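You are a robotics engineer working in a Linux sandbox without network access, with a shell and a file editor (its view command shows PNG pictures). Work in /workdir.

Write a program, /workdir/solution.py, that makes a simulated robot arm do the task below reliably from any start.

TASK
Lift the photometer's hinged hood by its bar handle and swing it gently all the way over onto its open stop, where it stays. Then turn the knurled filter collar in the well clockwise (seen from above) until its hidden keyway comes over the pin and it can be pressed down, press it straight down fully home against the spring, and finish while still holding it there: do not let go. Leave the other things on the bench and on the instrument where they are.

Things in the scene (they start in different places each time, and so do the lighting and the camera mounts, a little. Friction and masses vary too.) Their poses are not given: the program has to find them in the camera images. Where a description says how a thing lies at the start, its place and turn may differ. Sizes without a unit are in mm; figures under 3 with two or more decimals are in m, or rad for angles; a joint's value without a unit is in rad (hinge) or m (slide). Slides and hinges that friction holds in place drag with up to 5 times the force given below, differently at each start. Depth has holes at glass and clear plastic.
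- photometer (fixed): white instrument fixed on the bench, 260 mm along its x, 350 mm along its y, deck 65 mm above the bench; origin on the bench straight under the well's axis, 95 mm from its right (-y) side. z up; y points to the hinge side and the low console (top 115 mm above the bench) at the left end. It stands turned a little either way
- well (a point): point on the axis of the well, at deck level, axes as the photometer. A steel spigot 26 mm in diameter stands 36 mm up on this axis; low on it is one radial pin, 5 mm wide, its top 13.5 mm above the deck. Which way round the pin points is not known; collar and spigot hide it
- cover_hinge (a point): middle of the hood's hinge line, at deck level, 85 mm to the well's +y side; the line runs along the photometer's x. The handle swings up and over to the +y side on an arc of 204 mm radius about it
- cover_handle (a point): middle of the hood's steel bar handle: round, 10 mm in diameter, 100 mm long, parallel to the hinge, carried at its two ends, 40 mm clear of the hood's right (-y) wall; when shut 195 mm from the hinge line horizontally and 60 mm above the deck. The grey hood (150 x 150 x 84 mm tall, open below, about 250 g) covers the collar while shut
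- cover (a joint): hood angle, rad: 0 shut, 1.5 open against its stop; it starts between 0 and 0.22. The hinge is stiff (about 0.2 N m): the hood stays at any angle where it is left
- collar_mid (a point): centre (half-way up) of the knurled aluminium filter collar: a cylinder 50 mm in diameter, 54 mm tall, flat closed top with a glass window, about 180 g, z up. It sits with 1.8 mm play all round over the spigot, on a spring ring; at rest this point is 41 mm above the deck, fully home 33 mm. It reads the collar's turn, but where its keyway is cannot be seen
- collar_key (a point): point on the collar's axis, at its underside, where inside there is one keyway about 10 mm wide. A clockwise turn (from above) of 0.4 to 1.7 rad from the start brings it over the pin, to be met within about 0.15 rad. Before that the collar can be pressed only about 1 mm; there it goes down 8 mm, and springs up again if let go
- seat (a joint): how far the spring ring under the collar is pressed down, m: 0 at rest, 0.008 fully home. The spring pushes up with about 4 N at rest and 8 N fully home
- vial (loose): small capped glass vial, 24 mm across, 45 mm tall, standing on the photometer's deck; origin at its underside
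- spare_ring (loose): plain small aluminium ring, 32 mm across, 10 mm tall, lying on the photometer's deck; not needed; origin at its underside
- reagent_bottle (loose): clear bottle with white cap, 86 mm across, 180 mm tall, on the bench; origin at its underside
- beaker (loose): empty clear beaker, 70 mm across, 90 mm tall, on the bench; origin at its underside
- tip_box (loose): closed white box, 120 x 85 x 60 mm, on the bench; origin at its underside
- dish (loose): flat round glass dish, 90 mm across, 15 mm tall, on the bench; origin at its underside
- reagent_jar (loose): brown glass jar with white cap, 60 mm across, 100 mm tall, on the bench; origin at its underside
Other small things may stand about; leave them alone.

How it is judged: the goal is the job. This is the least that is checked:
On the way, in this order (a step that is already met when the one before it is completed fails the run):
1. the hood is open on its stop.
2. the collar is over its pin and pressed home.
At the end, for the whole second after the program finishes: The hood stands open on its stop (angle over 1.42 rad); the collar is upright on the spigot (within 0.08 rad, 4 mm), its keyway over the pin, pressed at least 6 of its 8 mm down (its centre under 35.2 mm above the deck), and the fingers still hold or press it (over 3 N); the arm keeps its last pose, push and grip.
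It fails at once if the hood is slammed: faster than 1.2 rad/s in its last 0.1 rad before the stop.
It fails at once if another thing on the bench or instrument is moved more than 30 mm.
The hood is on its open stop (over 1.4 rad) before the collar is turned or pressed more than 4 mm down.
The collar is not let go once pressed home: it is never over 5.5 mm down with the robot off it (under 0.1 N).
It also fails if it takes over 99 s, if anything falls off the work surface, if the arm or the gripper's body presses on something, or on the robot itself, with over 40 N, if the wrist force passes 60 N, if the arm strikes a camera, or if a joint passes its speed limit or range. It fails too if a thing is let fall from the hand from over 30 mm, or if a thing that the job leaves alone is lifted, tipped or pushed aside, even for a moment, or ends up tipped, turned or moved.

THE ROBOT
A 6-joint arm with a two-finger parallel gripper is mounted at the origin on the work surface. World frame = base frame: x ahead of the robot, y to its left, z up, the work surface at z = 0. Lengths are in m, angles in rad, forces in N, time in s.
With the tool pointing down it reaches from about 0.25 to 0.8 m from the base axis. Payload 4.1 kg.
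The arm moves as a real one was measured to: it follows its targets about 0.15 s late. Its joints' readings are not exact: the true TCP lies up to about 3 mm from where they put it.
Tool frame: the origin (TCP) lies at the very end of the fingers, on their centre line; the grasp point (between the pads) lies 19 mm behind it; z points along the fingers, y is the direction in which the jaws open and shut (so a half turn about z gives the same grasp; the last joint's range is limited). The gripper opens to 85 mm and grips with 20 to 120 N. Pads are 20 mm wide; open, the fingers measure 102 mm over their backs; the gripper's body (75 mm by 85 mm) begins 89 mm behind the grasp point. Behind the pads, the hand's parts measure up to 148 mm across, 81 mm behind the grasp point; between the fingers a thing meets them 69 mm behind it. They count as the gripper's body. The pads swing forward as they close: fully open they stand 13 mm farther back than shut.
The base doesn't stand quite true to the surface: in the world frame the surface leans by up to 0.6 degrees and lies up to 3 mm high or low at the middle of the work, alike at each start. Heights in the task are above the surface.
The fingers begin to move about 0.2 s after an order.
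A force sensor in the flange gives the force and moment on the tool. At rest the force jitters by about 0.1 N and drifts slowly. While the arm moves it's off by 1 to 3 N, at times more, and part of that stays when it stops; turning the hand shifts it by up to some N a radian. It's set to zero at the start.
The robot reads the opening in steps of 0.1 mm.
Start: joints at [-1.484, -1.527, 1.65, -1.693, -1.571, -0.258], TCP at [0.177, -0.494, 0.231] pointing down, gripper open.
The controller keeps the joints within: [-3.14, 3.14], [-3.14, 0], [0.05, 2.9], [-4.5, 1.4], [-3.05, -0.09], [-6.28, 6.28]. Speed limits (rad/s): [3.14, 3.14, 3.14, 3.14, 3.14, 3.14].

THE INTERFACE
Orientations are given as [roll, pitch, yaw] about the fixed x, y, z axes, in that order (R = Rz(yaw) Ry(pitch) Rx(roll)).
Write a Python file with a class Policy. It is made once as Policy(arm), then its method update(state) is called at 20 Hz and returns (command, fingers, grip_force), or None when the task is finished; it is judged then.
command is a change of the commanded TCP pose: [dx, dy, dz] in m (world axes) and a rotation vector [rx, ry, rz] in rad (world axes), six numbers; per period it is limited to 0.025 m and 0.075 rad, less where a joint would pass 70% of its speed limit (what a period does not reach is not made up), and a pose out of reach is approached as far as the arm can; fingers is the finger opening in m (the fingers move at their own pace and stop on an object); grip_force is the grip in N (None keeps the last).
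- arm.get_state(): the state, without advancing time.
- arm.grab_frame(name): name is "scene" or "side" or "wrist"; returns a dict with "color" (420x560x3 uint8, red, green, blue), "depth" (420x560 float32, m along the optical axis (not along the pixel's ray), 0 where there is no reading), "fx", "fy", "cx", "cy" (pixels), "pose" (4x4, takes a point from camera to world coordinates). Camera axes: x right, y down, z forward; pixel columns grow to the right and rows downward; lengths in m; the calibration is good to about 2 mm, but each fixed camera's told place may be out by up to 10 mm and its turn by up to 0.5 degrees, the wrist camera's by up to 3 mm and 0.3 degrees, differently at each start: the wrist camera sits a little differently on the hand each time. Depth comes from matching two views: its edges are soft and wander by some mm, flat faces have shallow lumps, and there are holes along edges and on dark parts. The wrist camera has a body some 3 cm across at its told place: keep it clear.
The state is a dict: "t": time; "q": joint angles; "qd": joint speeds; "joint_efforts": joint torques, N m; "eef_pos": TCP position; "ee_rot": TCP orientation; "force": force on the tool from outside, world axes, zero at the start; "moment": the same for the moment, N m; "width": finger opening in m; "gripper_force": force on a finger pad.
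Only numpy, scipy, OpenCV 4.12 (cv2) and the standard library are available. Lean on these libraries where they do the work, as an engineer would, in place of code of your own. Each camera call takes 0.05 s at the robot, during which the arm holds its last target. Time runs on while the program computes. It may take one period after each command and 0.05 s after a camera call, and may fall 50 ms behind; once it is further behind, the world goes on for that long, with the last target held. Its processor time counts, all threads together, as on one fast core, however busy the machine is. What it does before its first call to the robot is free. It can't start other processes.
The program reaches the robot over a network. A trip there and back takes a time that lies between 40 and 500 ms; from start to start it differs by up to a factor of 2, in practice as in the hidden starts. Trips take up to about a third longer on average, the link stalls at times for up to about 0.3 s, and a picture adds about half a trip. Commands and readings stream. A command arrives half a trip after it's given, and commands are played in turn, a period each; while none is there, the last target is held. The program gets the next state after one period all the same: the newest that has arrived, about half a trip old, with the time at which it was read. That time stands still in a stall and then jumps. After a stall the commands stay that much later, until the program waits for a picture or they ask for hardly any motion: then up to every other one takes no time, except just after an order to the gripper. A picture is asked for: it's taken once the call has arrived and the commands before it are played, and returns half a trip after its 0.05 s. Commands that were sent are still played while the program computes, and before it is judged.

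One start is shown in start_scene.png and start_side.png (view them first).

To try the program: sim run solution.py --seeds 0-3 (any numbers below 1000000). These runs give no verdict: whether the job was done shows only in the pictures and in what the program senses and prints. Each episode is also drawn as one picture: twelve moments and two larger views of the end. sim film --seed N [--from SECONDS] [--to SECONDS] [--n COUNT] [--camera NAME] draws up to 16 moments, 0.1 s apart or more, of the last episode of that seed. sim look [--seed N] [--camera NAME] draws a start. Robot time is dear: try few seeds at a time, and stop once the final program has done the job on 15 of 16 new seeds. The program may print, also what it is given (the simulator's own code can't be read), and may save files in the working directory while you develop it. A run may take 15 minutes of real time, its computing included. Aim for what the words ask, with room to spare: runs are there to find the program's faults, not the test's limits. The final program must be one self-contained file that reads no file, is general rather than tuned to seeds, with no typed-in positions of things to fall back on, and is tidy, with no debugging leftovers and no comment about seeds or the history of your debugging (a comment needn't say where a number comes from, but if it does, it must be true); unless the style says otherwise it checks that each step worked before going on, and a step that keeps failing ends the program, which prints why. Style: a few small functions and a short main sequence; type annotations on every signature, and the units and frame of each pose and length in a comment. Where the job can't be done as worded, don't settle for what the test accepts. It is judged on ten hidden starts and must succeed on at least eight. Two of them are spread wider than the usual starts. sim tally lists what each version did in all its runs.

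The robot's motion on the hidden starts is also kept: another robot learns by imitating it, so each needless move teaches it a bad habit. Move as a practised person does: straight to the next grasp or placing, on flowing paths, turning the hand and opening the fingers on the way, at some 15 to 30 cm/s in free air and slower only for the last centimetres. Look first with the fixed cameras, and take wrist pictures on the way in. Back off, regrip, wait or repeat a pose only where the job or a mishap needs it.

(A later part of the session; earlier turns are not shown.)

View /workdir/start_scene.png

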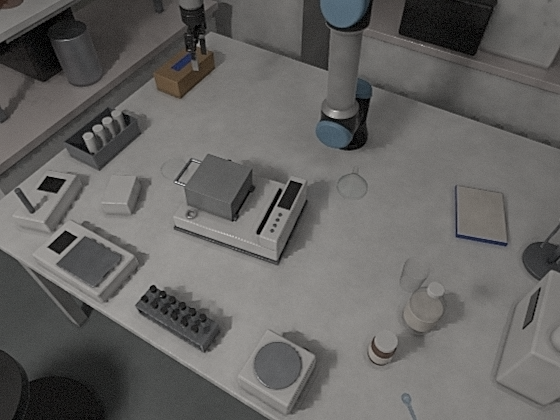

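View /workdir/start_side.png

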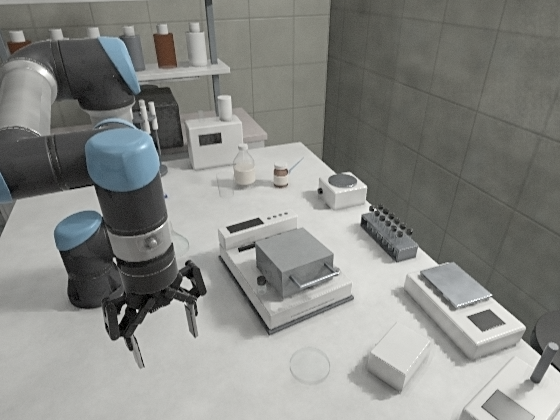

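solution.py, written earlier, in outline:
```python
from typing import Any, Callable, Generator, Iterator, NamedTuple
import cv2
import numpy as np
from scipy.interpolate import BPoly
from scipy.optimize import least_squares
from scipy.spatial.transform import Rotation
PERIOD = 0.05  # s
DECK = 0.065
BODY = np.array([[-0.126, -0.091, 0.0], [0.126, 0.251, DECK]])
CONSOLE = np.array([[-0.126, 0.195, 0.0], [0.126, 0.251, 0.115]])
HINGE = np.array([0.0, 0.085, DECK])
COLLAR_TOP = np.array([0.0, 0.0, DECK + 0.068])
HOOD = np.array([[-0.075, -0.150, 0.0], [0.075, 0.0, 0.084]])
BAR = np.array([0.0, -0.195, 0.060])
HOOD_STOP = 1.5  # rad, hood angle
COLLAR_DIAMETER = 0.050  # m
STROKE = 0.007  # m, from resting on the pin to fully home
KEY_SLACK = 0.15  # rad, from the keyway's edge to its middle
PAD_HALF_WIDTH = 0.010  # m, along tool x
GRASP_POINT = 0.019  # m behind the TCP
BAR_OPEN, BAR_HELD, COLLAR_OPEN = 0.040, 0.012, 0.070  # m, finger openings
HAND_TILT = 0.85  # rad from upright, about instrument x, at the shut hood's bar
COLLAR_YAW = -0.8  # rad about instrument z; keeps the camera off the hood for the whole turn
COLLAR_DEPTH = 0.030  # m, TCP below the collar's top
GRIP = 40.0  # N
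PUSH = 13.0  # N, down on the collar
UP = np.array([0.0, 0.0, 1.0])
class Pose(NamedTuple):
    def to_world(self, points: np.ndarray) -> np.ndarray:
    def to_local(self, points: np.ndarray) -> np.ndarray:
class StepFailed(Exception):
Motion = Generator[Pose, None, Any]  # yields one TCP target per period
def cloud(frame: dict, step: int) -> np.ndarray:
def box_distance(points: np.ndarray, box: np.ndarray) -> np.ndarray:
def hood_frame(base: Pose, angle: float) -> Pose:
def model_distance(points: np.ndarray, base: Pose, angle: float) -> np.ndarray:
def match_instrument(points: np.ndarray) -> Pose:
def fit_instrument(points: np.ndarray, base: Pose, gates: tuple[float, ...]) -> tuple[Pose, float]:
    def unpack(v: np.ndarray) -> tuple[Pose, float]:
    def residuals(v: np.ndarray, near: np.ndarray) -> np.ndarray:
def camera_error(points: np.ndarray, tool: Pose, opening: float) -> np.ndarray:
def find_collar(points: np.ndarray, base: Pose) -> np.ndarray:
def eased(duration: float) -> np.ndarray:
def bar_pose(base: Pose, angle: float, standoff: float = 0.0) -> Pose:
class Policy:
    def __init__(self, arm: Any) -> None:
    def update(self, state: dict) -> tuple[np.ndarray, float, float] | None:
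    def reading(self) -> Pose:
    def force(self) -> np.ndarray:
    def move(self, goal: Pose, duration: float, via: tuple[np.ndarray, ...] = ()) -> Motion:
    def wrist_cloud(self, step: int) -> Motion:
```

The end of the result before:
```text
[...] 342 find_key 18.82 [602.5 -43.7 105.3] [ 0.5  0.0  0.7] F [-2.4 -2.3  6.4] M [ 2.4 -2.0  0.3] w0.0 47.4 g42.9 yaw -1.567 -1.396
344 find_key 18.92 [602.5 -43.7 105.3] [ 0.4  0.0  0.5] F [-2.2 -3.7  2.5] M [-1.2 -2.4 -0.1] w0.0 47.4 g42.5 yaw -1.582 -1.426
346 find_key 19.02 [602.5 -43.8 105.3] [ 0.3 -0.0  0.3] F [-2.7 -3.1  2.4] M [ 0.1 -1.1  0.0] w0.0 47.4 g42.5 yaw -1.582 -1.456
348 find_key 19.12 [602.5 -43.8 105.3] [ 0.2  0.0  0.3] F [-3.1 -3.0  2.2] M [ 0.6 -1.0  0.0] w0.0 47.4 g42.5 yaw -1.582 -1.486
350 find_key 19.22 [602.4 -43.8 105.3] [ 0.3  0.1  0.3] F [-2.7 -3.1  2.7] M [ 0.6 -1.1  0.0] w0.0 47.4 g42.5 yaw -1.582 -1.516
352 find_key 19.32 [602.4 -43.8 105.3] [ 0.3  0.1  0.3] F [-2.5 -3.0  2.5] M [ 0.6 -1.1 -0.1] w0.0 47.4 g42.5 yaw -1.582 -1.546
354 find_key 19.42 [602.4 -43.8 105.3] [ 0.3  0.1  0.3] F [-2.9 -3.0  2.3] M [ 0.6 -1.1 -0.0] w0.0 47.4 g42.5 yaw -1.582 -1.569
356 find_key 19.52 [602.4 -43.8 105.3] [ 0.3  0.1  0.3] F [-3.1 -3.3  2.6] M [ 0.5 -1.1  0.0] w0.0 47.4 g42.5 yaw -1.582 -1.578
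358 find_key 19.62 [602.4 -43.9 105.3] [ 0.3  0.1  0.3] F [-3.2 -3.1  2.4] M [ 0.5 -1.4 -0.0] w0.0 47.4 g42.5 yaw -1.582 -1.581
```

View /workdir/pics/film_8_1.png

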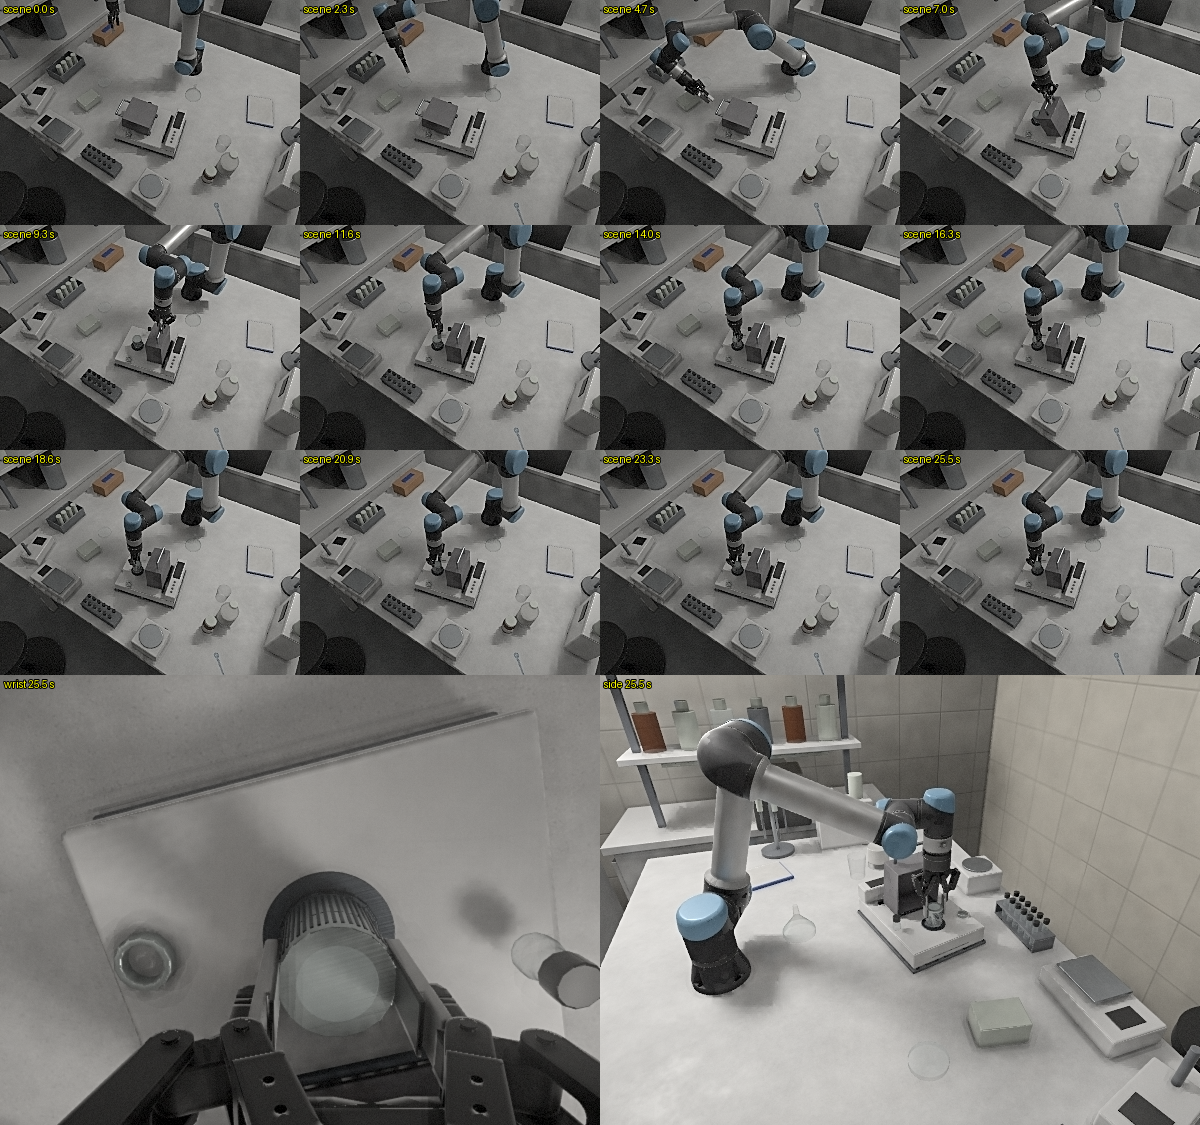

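```bash
cd /workdir; cat > kin.py <<'E'
import pickle,numpy as np,itertools
from solution import *
R=Rotation
np.set_printoptions(precision=3,suppress=True,linewidth=160)
d=[.1625,0,0,.1333,.0997,.0996];a=[0,-.425,-.3922,0,0,0];al=[np.pi/2,0,0,np.pi/2,-np.pi/2,0]
def fk(q,b=np.pi):
    T=np.eye(4);T[:3,:3]=R.from_euler('z',b).as_matrix()
    for i in range(6):
        c,s,ca,sa=np.cos(q[i]),np.sin(q[i]),np.cos(al[i]),np.sin(al[i])
        T=T@np.array([[c,-s*ca,s*sa,a[i]*c],[s,c*ca,-c*sa,a[i]*s],[0,sa,ca,d[i]],[0,0,0,1]])
    return T
log=pickle.load(open('data/run_1.pkl','rb'))[0]
def TT(p,r):
    T=np.eye(4);T[:3,:3]=r.as_matrix();T[:3,3]=p;return T
for i in (0,60,130,300):
    l=log[i];X=np.linalg.inv(fk(l['q']))@TT(l['eef_pos'],R.from_euler('xyz',l['ee_rot']));print(X[:3,3],R.from_matrix(X[:3,:3]).as_rotvec(),l['q'])
def ik(P,q):
    def f(q):
        T=fk(q)@X;return np.r_[T[:3,3]-P.pos,.3*(R.from_matrix(T[:3,:3])*P.rot.inv()).as_rotvec()]
    r=least_squares(f,q,bounds=([-3.14,-3.14,.05,-4.5,-3.05,-6.28],[3.14,0,2.9,1.4,-.09,6.28]));return r.x,np.linalg.norm(r.fun)
if __name__=='__main__':
 for x,y,yaw in itertools.product((.36,.64,.7),(-.26,.2),(-.45,.3,.45)):
    b=Pose(np.array([x,y,0]),R.from_euler('z',yaw));q=log[0]['q'];o=[]
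    for P in (bar_pose(b,0,.12),bar_pose(b,0),bar_pose(b,.7),bar_pose(b,1.5)):
        q,e=ik(P,q);o.append('q3 %.2f q5 %.2f e%.3f'%(q[2],q[4],e))
    print(x,y,yaw,' | '.join(o))
E
python3 kin.py
```

```text
[-0.001 -0.     0.208] [ 0.    -0.    -1.571] [-1.484 -1.527  1.65  -1.693 -1.571 -0.258]
[-0.    -0.001  0.209] [ 0.    -0.    -1.571] [-0.693 -0.738  0.666 -0.84  -1.131 -1.069]
[-0.001 -0.     0.208] [ 0.    -0.    -1.571] [-0.102 -1.405  1.466 -1.625 -1.56  -0.34 ]
[-0.001  0.     0.208] [ 0.    -0.    -1.571] [-0.295 -1.261  1.661 -1.969 -1.573  0.471]
0.36 -0.26 -0.45 q3 1.30 q5 -1.19 e0.000 | q3 1.65 q5 -1.13 e0.000 | q3 1.74 q5 -1.25 e0.000 | q3 1.81 q5 -1.57 e0.000
0.36 -0.26 0.3 q3 0.40 q5 -1.44 e0.000 | q3 1.12 q5 -1.43 e0.000 | q3 1.49 q5 -1.46 e0.000 | q3 1.98 q5 -1.57 e0.000
0.36 -0.26 0.45 q3 0.05 q5 -1.50 e0.001 | q3 1.05 q5 -1.49 e0.000 | q3 1.46 q5 -1.51 e0.000 | q3 2.00 q5 -1.57 e0.000
0.36 0.2 -0.45 q3 2.32 q5 -1.08 e0.000 | q3 2.57 q5 -0.88 e0.000 | q3 2.22 q5 -1.13 e0.000 | q3 1.62 q5 -1.57 e0.000
0.36 0.2 0.3 q3 1.74 q5 -1.12 e0.000 | q3 2.03 q5 -1.04 e0.000 | q3 1.95 q5 -1.18 e0.000 | q3 1.78 q5 -1.57 e0.000
0.36 0.2 0.45 q3 1.61 q5 -1.15 e0.000 | q3 1.91 q5 -1.08 e0.000 | q3 1.89 q5 -1.21 e0.000 | q3 1.81 q5 -1.57 e0.000
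0.64 -0.26 -0.45 q3 0.82 q5 -0.94 e0.000 | q3 1.18 q5 -0.89 e0.000 | q3 1.16 q5 -1.15 e0.000 | q3 1.01 q5 -1.57 e0.000
0.64 -0.26 0.3 q3 0.05 q5 -1.16 e0.118 | q3 0.05 q5 -1.19 e0.048 | q3 0.55 q5 -1.33 e0.000 | q3 1.36 q5 -1.57 e0.000
0.64 -0.26 0.45 q3 0.05 q5 -1.22 e0.142 | q3 0.05 q5 -1.25 e0.068 | q3 0.40 q5 -1.38 e0.000 | q3 1.41 q5 -1.57 e0.000
0.64 0.2 -0.45 q3 1.97 q5 -0.74 e0.000 | q3 2.07 q5 -0.72 e0.000 | q3 1.63 q5 -1.14 e0.000 | q3 0.74 q5 -1.57 e0.000
0.64 0.2 0.3 q3 0.77 q5 -0.97 e0.000 | q3 1.16 q5 -0.92 e0.000 | q3 1.19 q5 -1.16 e0.000 | q3 1.13 q5 -1.57 e0.000
0.64 0.2 0.45 q3 0.28 q5 -1.03 e0.000 | q3 0.93 q5 -0.98 e0.000 | q3 1.09 q5 -1.19 e0.000 | q3 1.20 q5 -1.57 e0.000
0.7 -0.26 -0.45 q3 0.60 q5 -0.90 e0.000 | q3 1.00 q5 -0.85 e0.000 | q3 0.96 q5 -1.14 e0.000 | q3 0.71 q5 -1.57 e0.000
0.7 -0.26 0.3 q3 0.05 q5 -1.10 e0.146 | q3 0.05 q5 -1.13 e0.079 | q3 0.05 q5 -1.31 e0.011 | q3 1.16 q5 -1.57 e0.000
0.7 -0.26 0.45 q3 0.05 q5 -1.16 e0.172 | q3 0.05 q5 -1.19 e0.101 | q3 0.05 q5 -1.35 e0.022 | q3 1.22 q5 -1.57 e0.000
0.7 0.2 -0.45 q3 1.84 q5 -0.73 e0.000 | q3 1.91 q5 -0.72 e0.000 | q3 1.45 q5 -1.14 e0.000 | q3 0.26 q5 -1.57 e0.000
0.7 0.2 0.3 q3 0.26 q5 -0.96 e0.000 | q3 0.88 q5 -0.91 e0.000 | q3 0.94 q5 -1.16 e0.000 | q3 0.89 q5 -1.57 e0.000
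0.7 0.2 0.45 q3 0.05 q5 -0.98 e0.032 | q3 0.55 q5 -0.97 e0.000 | q3 0.81 q5 -1.19 e0.000 | q3 0.99 q5 -1.57 e0.000
```

```bash
cd /workdir; cat > kin2.py <<'E'
from kin import *
def bp(base,angle,lean,standoff=0):
    f=1-angle/1.5
    rot=base.rot*R.from_euler('XY',[np.pi+.8*f,lean*f])
    return Pose(hood_frame(base,angle).to_world(BAR)+rot.apply(UP)*(GRASP_POINT-standoff),rot)
for lim in (.68,.72):
  print(lim)
  for x,y,yaw in itertools.product((.36,.5,.64,.72),(-.26,-.1,.22),(-.45,0,.45)):
    b=Pose(np.array([x,y,0]),R.from_euler('z',yaw));q=log[0]['q'];o=[]
    for lean in np.arange(0,.81,.05):
        if np.hypot(*bp(b,0,lean,.09+.308).pos[:2])<lim:break
    for P in (bp(b,0,lean,.11),bp(b,0,lean),bp(b,.4,lean),bp(b,.8,lean),bp(b,1.5,lean)):
        q,e=ik(P,q);o.append('q3 %.2f q4 %.1f q5 %.2f%s'%(q[2],q[3],q[4],' FAIL'*int(e>1e-4)))
    print(x,y,yaw,'lean %.2f'%lean,' | '.join(o))
E
python3 kin2.py
```

```text
[-0.001 -0.     0.208] [ 0.    -0.    -1.571] [-1.484 -1.527  1.65  -1.693 -1.571 -0.258]
[-0.    -0.001  0.209] [ 0.    -0.    -1.571] [-0.693 -0.738  0.666 -0.84  -1.131 -1.069]
[-0.001 -0.     0.208] [ 0.    -0.    -1.571] [-0.102 -1.405  1.466 -1.625 -1.56  -0.34 ]
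[-0.001  0.     0.208] [ 0.    -0.    -1.571] [-0.295 -1.261  1.661 -1.969 -1.573  0.471]
0.68
0.36 -0.26 -0.45 lean 0.00 q3 1.36 q4 -1.1 q5 -1.20 | q3 1.67 q4 -1.3 q5 -1.15 | q3 1.71 q4 -1.4 q5 -1.20 | q3 1.76 q4 -1.4 q5 -1.29 | q3 1.81 q4 -1.6 q5 -1.57
0.36 -0.26 0 lean 0.30 q3 1.22 q4 -1.0 q5 -1.15 | q3 1.54 q4 -1.3 q5 -1.11 | q3 1.62 q4 -1.3 q5 -1.19 | q3 1.72 q4 -1.4 q5 -1.29 | q3 1.92 q4 -1.6 q5 -1.57
0.36 -0.26 0.45 lean 0.80 q3 1.19 q4 -0.9 q5 -1.00 | q3 1.50 q4 -1.1 q5 -0.92 | q3 1.55 q4 -1.2 q5 -1.07 | q3 1.68 q4 -1.3 q5 -1.22 | q3 2.00 q4 -1.6 q5 -1.57
0.36 -0.1 -0.45 lean 0.00 q3 1.82 q4 -1.2 q5 -1.18 | q3 2.08 q4 -1.4 q5 -1.11 | q3 2.04 q4 -1.4 q5 -1.16 | q3 1.99 q4 -1.5 q5 -1.24 | q3 1.86 q4 -1.6 q5 -1.57
0.36 -0.1 0 lean 0.00 q3 1.46 q4 -1.0 q5 -1.28 | q3 1.78 q4 -1.3 q5 -1.24 | q3 1.82 q4 -1.3 q5 -1.28 | q3 1.87 q4 -1.4 q5 -1.33 | q3 1.96 q4 -1.6 q5 -1.57
0.36 -0.1 0.45 lean 0.10 q3 1.19 q4 -0.9 q5 -1.35 | q3 1.57 q4 -1.2 q5 -1.33 | q3 1.67 q4 -1.3 q5 -1.36 | q3 1.79 q4 -1.3 q5 -1.41 | q3 2.04 q4 -1.5 q5 -1.57
0.36 0.22 -0.45 lean 0.00 q3 2.34 q4 -1.0 q5 -1.04 | q3 2.58 q4 -1.5 q5 -0.87 | q3 2.39 q4 -1.7 q5 -0.98 | q3 2.13 q4 -1.8 q5 -1.23 | q3 1.59 q4 -1.7 q5 -1.57
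0.36 0.22 0 lean 0.00 q3 2.06 q4 -1.2 q5 -1.04 | q3 2.29 q4 -1.6 q5 -0.95 | q3 2.17 q4 -1.6 q5 -1.04 | q3 2.02 q4 -1.7 q5 -1.20 | q3 1.67 q4 -1.7 q5 -1.57
0.36 0.22 0.45 lean 0.00 q3 1.67 q4 -1.2 q5 -1.14 | q3 1.94 q4 -1.4 q5 -1.08 | q3 1.92 q4 -1.4 q5 -1.14 | q3 1.88 q4 -1.5 q5 -1.24 | q3 1.78 q4 -1.6 q5 -1.57
0.5 -0.26 -0.45 lean 0.05 q3 1.26 q4 -1.1 q5 -1.03 | q3 1.54 q4 -1.4 q5 -0.98 | q3 1.55 q4 -1.5 q5 -1.09 | q3 1.54 q4 -1.5 q5 -1.23 | q3 1.48 q4 -1.6 q5 -1.57
0.5 -0.26 0 lean 0.55 q3 1.33 q4 -1.2 q5 -0.86 | q3 1.55 q4 -1.5 q5 -0.79 | q3 1.55 q4 -1.5 q5 -0.95 | q3 1.58 q4 -1.6 q5 -1.15 | q3 1.64 q4 -1.7 q5 -1.57
0.5 -0.26 0.45 lean 0.80 q3 0.96 q4 -0.9 q5 -0.85 | q3 1.26 q4 -1.2 q5 -0.77 | q3 1.31 q4 -1.3 q5 -0.95 | q3 1.44 q4 -1.4 q5 -1.14 | q3 1.76 q4 -1.7 q5 -1.57
0.5 -0.1 -0.45 lean 0.00 q3 1.66 q4 -1.3 q5 -1.01 | q3 1.90 q4 -1.6 q5 -0.95 | q3 1.84 q4 -1.6 q5 -1.06 | q3 1.76 q4 -1.6 q5 -1.21 | q3 1.53 q4 -1.7 q5 -1.57
0.5 -0.1 0 lean 0.10 q3 1.27 q4 -1.1 q5 -1.09 | q3 1.57 q4 -1.4 q5 -1.04 | q3 1.60 q4 -1.4 q5 -1.13 | q3 1.64 q4 -1.5 q5 -1.25 | q3 1.68 q4 -1.7 q5 -1.57
0.5 -0.1 0.45 lean 0.60 q3 1.31 q4 -1.1 q5 -0.92 | q3 1.57 q4 -1.4 q5 -0.85 | q3 1.59 q4 -1.4 q5 -1.00 | q3 1.65 q4 -1.5 q5 -1.17 | q3 1.81 q4 -1.6 q5 -1.57
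0.5 0.22 -0.45 lean 0.00 q3 2.24 q4 -1.6 q5 -0.83 | q3 2.40 q4 -2.1 q5 -0.78 | q3 2.17 q4 -2.1 q5 -0.99 | q3 1.87 q4 -1.9 q5 -1.23 | q3 1.24 q4 -1.6 q5 -1.57
0.5 0.22 0 lean 0.00 q3 1.78 q4 -1.4 q5 -0.93 | q3 1.98 q4 -1.7 q5 -0.87 | q3 1.88 q4 -1.7 q5 -1.01 | q3 1.73 q4 -1.7 q5 -1.20 | q3 1.38 q4 -1.6 q5 -1.57
0.5 0.22 0.45 lean 0.00 q3 1.24 q4 -1.1 q5 -1.08 | q3 1.53 q4 -1.4 q5 -1.03 | q3 1.55 q4 -1.4 q5 -1.12 | q3 1.56 q4 -1.5 q5 -1.24 | q3 1.53 q4 -1.7 q5 -1.57
0.64 -0.26 -0.45 lean 0.30 q3 1.43 q4 -1.5 q5 -0.79 | q3 1.58 q4 -1.9 q5 -0.75 | q3 1.47 q4 -1.8 q5 -0.95 | q3 1.34 q4 -1.7 q5 -1.17 | q3 1.01 q4 -1.5 q5 -1.57
0.64 -0.26 0 lean 0.80 q3 1.49 q4 -1.6 q5 -0.56 | q3 1.58 q4 -2.0 q5 -0.52 | q3 1.47 q4 -1.8 q5 -0.77 | q3 1.38 q4 -1.7 q5 -1.05 | q3 1.24 q4 -1.6 q5 -1.57
0.64 -0.26 0.45 lean 0.80 q3 0.51 q4 -0.8 q5 -0.73 | q3 0.89 q4 -1.1 q5 -0.67 | q3 0.93 q4 -1.2 q5 -0.87 | q3 1.07 q4 -1.4 q5 -1.10 | q3 1.41 q4 -1.6 q5 -1.57
0.64 -0.1 -0.45 lean 0.00 q3 1.41 q4 -1.4 q5 -0.90 | q3 1.62 q4 -1.7 q5 -0.86 | q3 1.54 q4 -1.7 q5 -1.01 | q3 1.41 q4 -1.7 q5 -1.20 | q3 1.07 q4 -1.5 q5 -1.57
0.64 -0.1 0 lean 0.40 q3 1.37 q4 -1.4 q5 -0.80 | q3 1.55 q4 -1.7 q5 -0.76 | q3 1.49 q4 -1.7 q5 -0.94 | q3 1.42 q4 -1.7 q5 -1.16 | q3 1.28 q4 -1.6 q5 -1.57
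0.64 -0.1 0.45 lean 0.80 q3 1.23 q4 -1.2 q5 -0.66 | q3 1.41 q4 -1.6 q5 -0.59 | q3 1.37 q4 -1.5 q5 -0.82 | q3 1.38 q4 -1.6 q5 -1.06 | q3 1.46 q4 -1.6 q5 -1.57
0.64 0.22 -0.45 lean 0.00 q3 1.99 q4 -1.9 q5 -0.78 | q3 2.07 q4 -2.3 q5 -0.77 | q3 1.84 q4 -2.1 q5 -1.00 | q3 1.52 q4 -1.9 q5 -1.23 | q3 0.69 q4 -1.4 q5 -1.57
0.64 0.22 0 lean 0.00 q3 1.39 q4 -1.4 q5 -0.88 | q3 1.58 q4 -1.7 q5 -0.83 | q3 1.49 q4 -1.7 q5 -1.00 | q3 1.33 q4 -1.7 q5 -1.20 | q3 0.93 q4 -1.5 q5 -1.57
0.64 0.22 0.45 lean 0.45 q3 1.43 q4 -1.5 q5 -0.75 | q3 1.57 q4 -1.8 q5 -0.71 | q3 1.48 q4 -1.8 q5 -0.91 | q3 1.38 q4 -1.7 q5 -1.14 | q3 1.16 q4 -1.6 q5 -1.57
0.72 -0.26 -0.45 lean 0.40 q3 1.46 q4 -1.8 q5 -0.71 | q3 1.52 q4 -2.1 q5 -0.70 | q3 1.36 q4 -1.9 q5 -0.93 | q3 1.15 q4 -1.8 q5 -1.17 | q3 0.58 q4 -1.4 q5 -1.57
0.72 -0.26 0 lean 0.80 q3 1.37 q4 -1.7 q5 -0.53 | q3 1.41 q4 -2.1 q5 -0.51 | q3 1.27 q4 -1.9 q5 -0.77 | q3 1.14 q4 -1.7 q5 -1.05 | q3 0.92 q4 -1.5 q5 -1.57
0.72 -0.26 0.45 lean 0.80 q3 0.05 q4 -0.7 q5 -0.67 FAIL | q3 0.53 q4 -1.1 q5 -0.62 | q3 0.56 q4 -1.1 q5 -0.84 | q3 0.75 q4 -1.3 q5 -1.08 | q3 1.14 q4 -1.6 q5 -1.57
0.72 -0.1 -0.45 lean 0.10 q3 1.39 q4 -1.5 q5 -0.82 | q3 1.54 q4 -1.9 q5 -0.79 | q3 1.41 q4 -1.8 q5 -0.98 | q3 1.21 q4 -1.7 q5 -1.20 | q3 0.67 q4 -1.4 q5 -1.57
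0.72 -0.1 0 lean 0.60 q3 1.51 q4 -1.8 q5 -0.63 | q3 1.57 q4 -2.1 q5 -0.61 | q3 1.44 q4 -1.9 q5 -0.85 | q3 1.29 q4 -1.8 q5 -1.11 | q3 0.97 q4 -1.5 q5 -1.57
0.72 -0.1 0.45 lean 0.80 q3 1.00 q4 -1.2 q5 -0.61 | q3 1.17 q4 -1.6 q5 -0.56 | q3 1.11 q4 -1.5 q5 -0.80 | q3 1.12 q4 -1.5 q5 -1.06 | q3 1.20 q4 -1.6 q5 -1.57
0.72 0.22 -0.45 lean 0.00 q3 1.79 q4 -2.0 q5 -0.77 | q3 1.84 q4 -2.3 q5 -0.78 | q3 1.60 q4 -2.1 q5 -1.00 | q3 1.26 q4 -1.9 q5 -1.23 | q3 0.05 q4 -1.1 q5 -1.57 FAIL
0.72 0.22 0 lean 0.20 q3 1.47 q4 -1.7 q5 -0.77 | q3 1.56 q4 -2.0 q5 -0.75 | q3 1.40 q4 -1.9 q5 -0.97 | q3 1.17 q4 -1.7 q5 -1.20 | q3 0.49 q4 -1.3 q5 -1.57
0.72 0.22 0.45 lean 0.65 q3 1.49 q4 -1.8 q5 -0.60 | q3 1.53 q4 -2.2 q5 -0.59 | q3 1.38 q4 -2.0 q5 -0.83 | q3 1.22 q4 -1.8 q5 -1.10 | q3 0.86 q4 -1.5 q5 -1.57
0.72
0.36 -0.26 -0.45 lean 0.00 q3 1.36 q4 -1.1 q5 -1.20 | q3 1.67 q4 -1.3 q5 -1.15 | q3 1.71 q4 -1.4 q5 -1.20 | q3 1.76 q4 -1.4 q5 -1.29 | q3 1.81 q4 -1.6 q5 -1.57
0.36 -0.26 0 lean 0.10 q3 1.01 q4 -0.9 q5 -1.28 | q3 1.41 q4 -1.2 q5 -1.25 | q3 1.52 q4 -1.3 q5 -1.30 | q3 1.66 q4 -1.4 q5 -1.36 | q3 1.92 q4 -1.6 q5 -1.57
0.36 -0.26 0.45 lean 0.65 q3 1.06 q4 -0.9 q5 -1.09 | q3 1.41 q4 -1.1 q5 -1.03 | q3 1.50 q4 -1.2 q5 -1.15 | q3 1.65 q4 -1.3 q5 -1.27 | q3 2.00 q4 -1.6 q5 -1.57
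0.36 -0.1 -0.45 lean 0.00 q3 1.82 q4 -1.2 q5 -1.18 | q3 2.08 q4 -1.4 q5 -1.11 | q3 2.04 q4 -1.4 q5 -1.16 | q3 1.99 q4 -1.5 q5 -1.24 | q3 1.86 q4 -1.6 q5 -1.57
0.36 -0.1 0 lean 0.00 q3 1.46 q4 -1.0 q5 -1.28 | q3 1.78 q4 -1.3 q5 -1.24 | q3 1.82 q4 -1.3 q5 -1.28 | q3 1.87 q4 -1.4 q5 -1.33 | q3 1.96 q4 -1.6 q5 -1.57
0.36 -0.1 0.45 lean 0.00 q3 1.12 q4 -0.9 q5 -1.41 | q3 1.52 q4 -1.2 q5 -1.39 | q3 1.63 q4 -1.2 q5 -1.41 | q3 1.77 q4 -1.3 q5 -1.44 | q3 2.04 q4 -1.5 q5 -1.57
0.36 0.22 -0.45 lean 0.00 q3 2.34 q4 -1.0 q5 -1.04 | q3 2.58 q4 -1.5 q5 -0.87 | q3 2.39 q4 -1.7 q5 -0.98 | q3 2.13 q4 -1.8 q5 -1.23 | q3 1.59 q4 -1.7 q5 -1.57
0.36 0.22 0 lean 0.00 q3 2.06 q4 -1.2 q5 -1.04 | q3 2.29 q4 -1.6 q5 -0.95 | q3 2.17 q4 -1.6 q5 -1.04 | q3 2.02 q4 -1.7 q5 -1.20 | q3 1.67 q4 -1.7 q5 -1.57
0.36 0.22 0.45 lean 0.00 q3 1.67 q4 -1.2 q5 -1.14 | q3 1.94 q4 -1.4 q5 -1.08 | q3 1.92 q4 -1.4 q5 -1.14 | q3 1.88 q4 -1.5 q5 -1.24 | q3 1.78 q4 -1.6 q5 -1.57
0.5 -0.26 -0.45 lean 0.00 q3 1.19 q4 -1.1 q5 -1.06 | q3 1.49 q4 -1.4 q5 -1.01 | q3 1.51 q4 -1.4 q5 -1.11 | q3 1.52 q4 -1.5 q5 -1.24 | q3 1.48 q4 -1.6 q5 -1.57
0.5 -0.26 0 lean 0.40 q3 1.13 q4 -1.1 q5 -0.96 | q3 1.41 q4 -1.4 q5 -0.90 | q3 1.45 q4 -1.4 q5 -1.04 | q3 1.51 q4 -1.5 q5 -1.20 | q3 1.64 q4 -1.7 q5 -1.57
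0.5 -0.26 0.45 lean 0.80 q3 0.96 q4 -0.9 q5 -0.85 | q3 1.26 q4 -1.2 q5 -0.77 | q3 1.31 q4 -1.3 q5 -0.95 | q3 1.44 q4 -1.4 q5 -1.14 | q3 1.76 q4 -1.7 q5 -1.57
0.5 -0.1 -0.45 lean 0.00 q3 1.66 q4 -1.3 q5 -1.01 | q3 1.90 q4 -1.6 q5 -0.95 | q3 1.84 q4 -1.6 q5 -1.06 | q3 1.76 q4 -1.6 q5 -1.21 | q3 1.53 q4 -1.7 q5 -1.57
0.5 -0.1 0 lean 0.00 q3 1.14 q4 -1.0 q5 -1.15 | q3 1.48 q4 -1.3 q5 -1.11 | q3 1.54 q4 -1.4 q5 -1.18 | q3 1.59 q4 -1.5 q5 -1.28 | q3 1.68 q4 -1.7 q5 -1.57
0.5 -0.1 0.45 lean 0.40 q3 1.08 q4 -1.0 q5 -1.05 | q3 1.40 q4 -1.3 q5 -1.00 | q3 1.48 q4 -1.3 q5 -1.11 | q3 1.59 q4 -1.4 q5 -1.24 | q3 1.81 q4 -1.6 q5 -1.57
0.5 0.22 -0.45 lean 0.00 q3 2.24 q4 -1.6 q5 -0.83 | q3 2.40 q4 -2.1 q5 -0.78 | q3 2.17 q4 -2.1 q5 -0.99 | q3 1.87 q4 -1.9 q5 -1.23 | q3 1.24 q4 -1.6 q5 -1.57
0.5 0.22 0 lean 0.00 q3 1.78 q4 -1.4 q5 -0.93 | q3 1.98 q4 -1.7 q5 -0.87 | q3 1.88 q4 -1.7 q5 -1.01 | q3 1.73 q4 -1.7 q5 -1.20 | q3 1.38 q4 -1.6 q5 -1.57
0.5 0.22 0.45 lean 0.00 q3 1.24 q4 -1.1 q5 -1.08 | q3 1.53 q4 -1.4 q5 -1.03 | q3 1.55 q4 -1.4 q5 -1.12 | q3 1.56 q4 -1.5 q5 -1.24 | q3 1.53 q4 -1.7 q5 -1.57
0.64 -0.26 -0.45 lean 0.15 q3 1.18 q4 -1.3 q5 -0.87 | q3 1.39 q4 -1.6 q5 -0.83 | q3 1.33 q4 -1.6 q5 -1.00 | q3 1.25 q4 -1.6 q5 -1.19 | q3 1.01 q4 -1.5 q5 -1.57
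0.64 -0.26 0 lean 0.65 q3 1.26 q4 -1.4 q5 -0.68 | q3 1.41 q4 -1.7 q5 -0.63 | q3 1.34 q4 -1.7 q5 -0.85 | q3 1.30 q4 -1.7 q5 -1.10 | q3 1.24 q4 -1.6 q5 -1.57
0.64 -0.26 0.45 lean 0.80 q3 0.51 q4 -0.8 q5 -0.73 | q3 0.89 q4 -1.1 q5 -0.67 | q3 0.93 q4 -1.2 q5 -0.87 | q3 1.07 q4 -1.4 q5 -1.10 | q3 1.41 q4 -1.6 q5 -1.57
0.64 -0.1 -0.45 lean 0.00 q3 1.41 q4 -1.4 q5 -0.90 | q3 1.62 q4 -1.7 q5 -0.86 | q3 1.54 q4 -1.7 q5 -1.01 | q3 1.41 q4 -1.7 q5 -1.20 | q3 1.07 q4 -1.5 q5 -1.57
0.64 -0.1 0 lean 0.30 q3 1.21 q4 -1.3 q5 -0.87 | q3 1.43 q4 -1.6 q5 -0.82 | q3 1.40 q4 -1.6 q5 -0.99 | q3 1.37 q4 -1.6 q5 -1.18 | q3 1.28 q4 -1.6 q5 -1.57
0.64 -0.1 0.45 lean 0.80 q3 1.23 q4 -1.2 q5 -0.66 | q3 1.41 q4 -1.6 q5 -0.59 | q3 1.37 q4 -1.5 q5 -0.82 | q3 1.38 q4 -1.6 q5 -1.06 | q3 1.46 q4 -1.6 q5 -1.57
0.64 0.22 -0.45 lean 0.00 q3 1.99 q4 -1.9 q5 -0.78 | q3 2.07 q4 -2.3 q5 -0.77 | q3 1.84 q4 -2.1 q5 -1.00 | q3 1.52 q4 -1.9 q5 -1.23 | q3 0.69 q4 -1.4 q5 -1.57
0.64 0.22 0 lean 0.00 q3 1.39 q4 -1.4 q5 -0.88 | q3 1.58 q4 -1.7 q5 -0.83 | q3 1.49 q4 -1.7 q5 -1.00 | q3 1.33 q4 -1.7 q5 -1.20 | q3 0.93 q4 -1.5 q5 -1.57
0.64 0.22 0.45 lean 0.30 q3 1.18 q4 -1.3 q5 -0.85 | q3 1.39 q4 -1.6 q5 -0.80 | q3 1.34 q4 -1.6 q5 -0.98 | q3 1.29 q4 -1.6 q5 -1.18 | q3 1.16 q4 -1.6 q5 -1.57
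0.72 -0.26 -0.45 lean 0.30 q3 1.29 q4 -1.6 q5 -0.76 | q3 1.40 q4 -1.9 q5 -0.73 | q3 1.26 q4 -1.8 q5 -0.95 | q3 1.08 q4 -1.7 q5 -1.18 | q3 0.58 q4 -1.4 q5 -1.57
0.72 -0.26 0 lean 0.80 q3 1.37 q4 -1.7 q5 -0.53 | q3 1.41 q4 -2.1 q5 -0.51 | q3 1.27 q4 -1.9 q5 -0.77 | q3 1.14 q4 -1.7 q5 -1.05 | q3 0.92 q4 -1.5 q5 -1.57
0.72 -0.26 0.45 lean 0.80 q3 0.05 q4 -0.7 q5 -0.67 FAIL | q3 0.53 q4 -1.1 q5 -0.62 | q3 0.56 q4 -1.1 q5 -0.84 | q3 0.75 q4 -1.3 q5 -1.08 | q3 1.14 q4 -1.6 q5 -1.57
0.72 -0.1 -0.45 lean 0.00 q3 1.22 q4 -1.4 q5 -0.86 | q3 1.41 q4 -1.7 q5 -0.82 | q3 1.31 q4 -1.7 q5 -1.00 | q3 1.15 q4 -1.6 q5 -1.20 | q3 0.67 q4 -1.4 q5 -1.57
0.72 -0.1 0 lean 0.45 q3 1.26 q4 -1.5 q5 -0.73 | q3 1.39 q4 -1.8 q5 -0.70 | q3 1.30 q4 -1.7 q5 -0.91 | q3 1.20 q4 -1.7 q5 -1.15 | q3 0.97 q4 -1.5 q5 -1.57
0.72 -0.1 0.45 lean 0.80 q3 1.00 q4 -1.2 q5 -0.61 | q3 1.17 q4 -1.6 q5 -0.56 | q3 1.11 q4 -1.5 q5 -0.80 | q3 1.12 q4 -1.5 q5 -1.06 | q3 1.20 q4 -1.6 q5 -1.57
0.72 0.22 -0.45 lean 0.00 q3 1.79 q4 -2.0 q5 -0.77 | q3 1.84 q4 -2.3 q5 -0.78 | q3 1.60 q4 -2.1 q5 -1.00 | q3 1.26 q4 -1.9 q5 -1.23 | q3 0.05 q4 -1.1 q5 -1.57 FAIL
0.72 0.22 0 lean 0.05 q3 1.20 q4 -1.4 q5 -0.83 | q3 1.37 q4 -1.7 q5 -0.80 | q3 1.26 q4 -1.7 q5 -0.99 | q3 1.07 q4 -1.6 q5 -1.20 | q3 0.49 q4 -1.3 q5 -1.57
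0.72 0.22 0.45 lean 0.55 q3 1.33 q4 -1.6 q5 -0.66 | q3 1.41 q4 -2.0 q5 -0.64 | q3 1.29 q4 -1.8 q5 -0.87 | q3 1.15 q4 -1.7 q5 -1.12 | q3 0.86 q4 -1.5 q5 -1.57
```

```bash
cd /workdir; cat > kin2.py <<'E'
from kin import *
def bp(base,angle,k,standoff=0):
    f=1-angle/1.5
    rot=base.rot*R.from_euler('XY',[np.pi+(.8-.3*k)*f,.5*k*f])
    return Pose(hood_frame(base,angle).to_world(BAR)+rot.apply(UP)*(GRASP_POINT-standoff),rot)
for lim in (.74,):
  for x,y,yaw in itertools.product((.36,.5,.64,.70),(-.26,-.18,0,.22),(0,.25,.45)):
    b=Pose(np.array([x,y,0]),R.from_euler('z',yaw));q=log[0]['q'];o=[]
    for lean in np.linspace(0,1,11):
        if np.hypot(*bp(b,0,lean,.09+.308).pos[:2])<lim:break
    for P in (bp(b,0,lean,.11),bp(b,0,lean),bp(b,.4,lean),bp(b,.8,lean),bp(b,1.5,lean)):
        q,e=ik(P,q);o.append('q3 %.2f%s'%(q[2],' FAIL'*int(e>1e-4)))
    print(x,y,yaw,'lean %.2f'%lean,' | '.join(o))
E
python3 kin2.py
```

```text
[-0.001 -0.     0.208] [ 0.    -0.    -1.571] [-1.484 -1.527  1.65  -1.693 -1.571 -0.258]
[-0.    -0.001  0.209] [ 0.    -0.    -1.571] [-0.693 -0.738  0.666 -0.84  -1.131 -1.069]
[-0.001 -0.     0.208] [ 0.    -0.    -1.571] [-0.102 -1.405  1.466 -1.625 -1.56  -0.34 ]
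[-0.001  0.     0.208] [ 0.    -0.    -1.571] [-0.295 -1.261  1.661 -1.969 -1.573  0.471]
0.36 -0.26 0 lean 0.00 q3 0.91 | q3 1.34 | q3 1.48 | q3 1.63 | q3 1.92
0.36 -0.26 0.25 lean 0.30 q3 0.93 | q3 1.35 | q3 1.47 | q3 1.64 | q3 1.97
0.36 -0.26 0.45 lean 0.50 q3 0.92 | q3 1.34 | q3 1.46 | q3 1.64 | q3 2.00
0.36 -0.18 0 lean 0.00 q3 1.22 | q3 1.58 | q3 1.66 | q3 1.77 | q3 1.96
0.36 -0.18 0.25 lean 0.00 q3 1.01 | q3 1.43 | q3 1.56 | q3 1.71 | q3 2.01
0.36 -0.18 0.45 lean 0.10 q3 0.93 | q3 1.37 | q3 1.52 | q3 1.69 | q3 2.04
0.36 0 0 lean 0.00 q3 1.70 | q3 1.98 | q3 1.97 | q3 1.96 | q3 1.92
0.36 0 0.25 lean 0.00 q3 1.51 | q3 1.82 | q3 1.86 | q3 1.90 | q3 1.98
0.36 0 0.45 lean 0.00 q3 1.36 | q3 1.70 | q3 1.77 | q3 1.85 | q3 2.02
0.36 0.22 0 lean 0.00 q3 2.06 | q3 2.29 | q3 2.17 | q3 2.02 | q3 1.67
0.36 0.22 0.25 lean 0.00 q3 1.85 | q3 2.09 | q3 2.03 | q3 1.94 | q3 1.73
0.36 0.22 0.45 lean 0.00 q3 1.67 | q3 1.94 | q3 1.92 | q3 1.88 | q3 1.78
0.5 -0.26 0 lean 0.40 q3 0.96 | q3 1.30 | q3 1.37 | q3 1.46 | q3 1.64
0.5 -0.26 0.25 lean 0.80 q3 1.05 | q3 1.35 | q3 1.39 | q3 1.49 | q3 1.71
0.5 -0.26 0.45 lean 1.00 q3 1.00 | q3 1.30 | q3 1.35 | q3 1.47 | q3 1.76
0.5 -0.18 0 lean 0.10 q3 0.96 | q3 1.34 | q3 1.42 | q3 1.51 | q3 1.67
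0.5 -0.18 0.25 lean 0.40 q3 0.94 | q3 1.31 | q3 1.39 | q3 1.51 | q3 1.75
0.5 -0.18 0.45 lean 0.70 q3 1.00 | q3 1.33 | q3 1.41 | q3 1.53 | q3 1.80
0.5 0 0 lean 0.00 q3 1.40 | q3 1.69 | q3 1.69 | q3 1.69 | q3 1.64
0.5 0 0.25 lean 0.00 q3 1.11 | q3 1.46 | q3 1.53 | q3 1.60 | q3 1.72
0.5 0 0.45 lean 0.10 q3 0.96 | q3 1.35 | q3 1.44 | q3 1.56 | q3 1.77
0.5 0.22 0 lean 0.00 q3 1.78 | q3 1.98 | q3 1.88 | q3 1.73 | q3 1.38
0.5 0.22 0.25 lean 0.00 q3 1.49 | q3 1.73 | q3 1.70 | q3 1.64 | q3 1.46
0.5 0.22 0.45 lean 0.00 q3 1.24 | q3 1.53 | q3 1.55 | q3 1.56 | q3 1.53
0.64 -0.26 0 lean 0.90 q3 1.17 | q3 1.34 | q3 1.28 | q3 1.25 | q3 1.24
0.64 -0.26 0.25 lean 1.00 q3 0.89 | q3 1.13 | q3 1.12 | q3 1.17 | q3 1.34
0.64 -0.26 0.45 lean 1.00 q3 0.45 | q3 0.87 | q3 0.93 | q3 1.08 | q3 1.41
0.64 -0.18 0 lean 0.60 q3 1.10 | q3 1.33 | q3 1.30 | q3 1.28 | q3 1.28
0.64 -0.18 0.25 lean 0.90 q3 1.06 | q3 1.28 | q3 1.26 | q3 1.28 | q3 1.38
0.64 -0.18 0.45 lean 1.00 q3 0.86 | q3 1.13 | q3 1.15 | q3 1.23 | q3 1.45
0.64 0 0 lean 0.10 q3 1.08 | q3 1.36 | q3 1.35 | q3 1.33 | q3 1.24
0.64 0 0.25 lean 0.50 q3 1.12 | q3 1.36 | q3 1.35 | q3 1.34 | q3 1.35
0.64 0 0.45 lean 0.70 q3 1.04 | q3 1.29 | q3 1.29 | q3 1.33 | q3 1.42
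0.64 0.22 0 lean 0.00 q3 1.39 | q3 1.58 | q3 1.49 | q3 1.33 | q3 0.93
0.64 0.22 0.25 lean 0.10 q3 1.09 | q3 1.34 | q3 1.31 | q3 1.24 | q3 1.06
0.64 0.22 0.45 lean 0.40 q3 1.08 | q3 1.32 | q3 1.28 | q3 1.24 | q3 1.16
0.7 -0.26 0 lean 1.00 q3 1.13 | q3 1.25 | q3 1.16 | q3 1.09 | q3 1.01
0.7 -0.26 0.25 lean 1.00 q3 0.66 | q3 0.92 | q3 0.90 | q3 0.96 | q3 1.13
0.7 -0.26 0.45 lean 1.00 q3 0.05 FAIL | q3 0.57 | q3 0.65 | q3 0.84 | q3 1.22
0.7 -0.18 0 lean 0.80 q3 1.15 | q3 1.31 | q3 1.22 | q3 1.15 | q3 1.05
0.7 -0.18 0.25 lean 1.00 q3 0.99 | q3 1.17 | q3 1.12 | q3 1.11 | q3 1.18
0.7 -0.18 0.45 lean 1.00 q3 0.58 | q3 0.90 | q3 0.92 | q3 1.01 | q3 1.26
0.7 0 0 lean 0.30 q3 1.08 | q3 1.31 | q3 1.25 | q3 1.18 | q3 1.01
0.7 0 0.25 lean 0.70 q3 1.13 | q3 1.31 | q3 1.25 | q3 1.20 | q3 1.14
0.7 0 0.45 lean 1.00 q3 1.16 | q3 1.31 | q3 1.25 | q3 1.22 | q3 1.23
0.7 0.22 0 lean 0.00 q3 1.18 | q3 1.38 | q3 1.28 | q3 1.12 | q3 0.63
0.7 0.22 0.25 lean 0.40 q3 1.16 | q3 1.34 | q3 1.24 | q3 1.11 | q3 0.82
0.7 0.22 0.45 lean 0.70 q3 1.17 | q3 1.32 | q3 1.22 | q3 1.12 | q3 0.94
```

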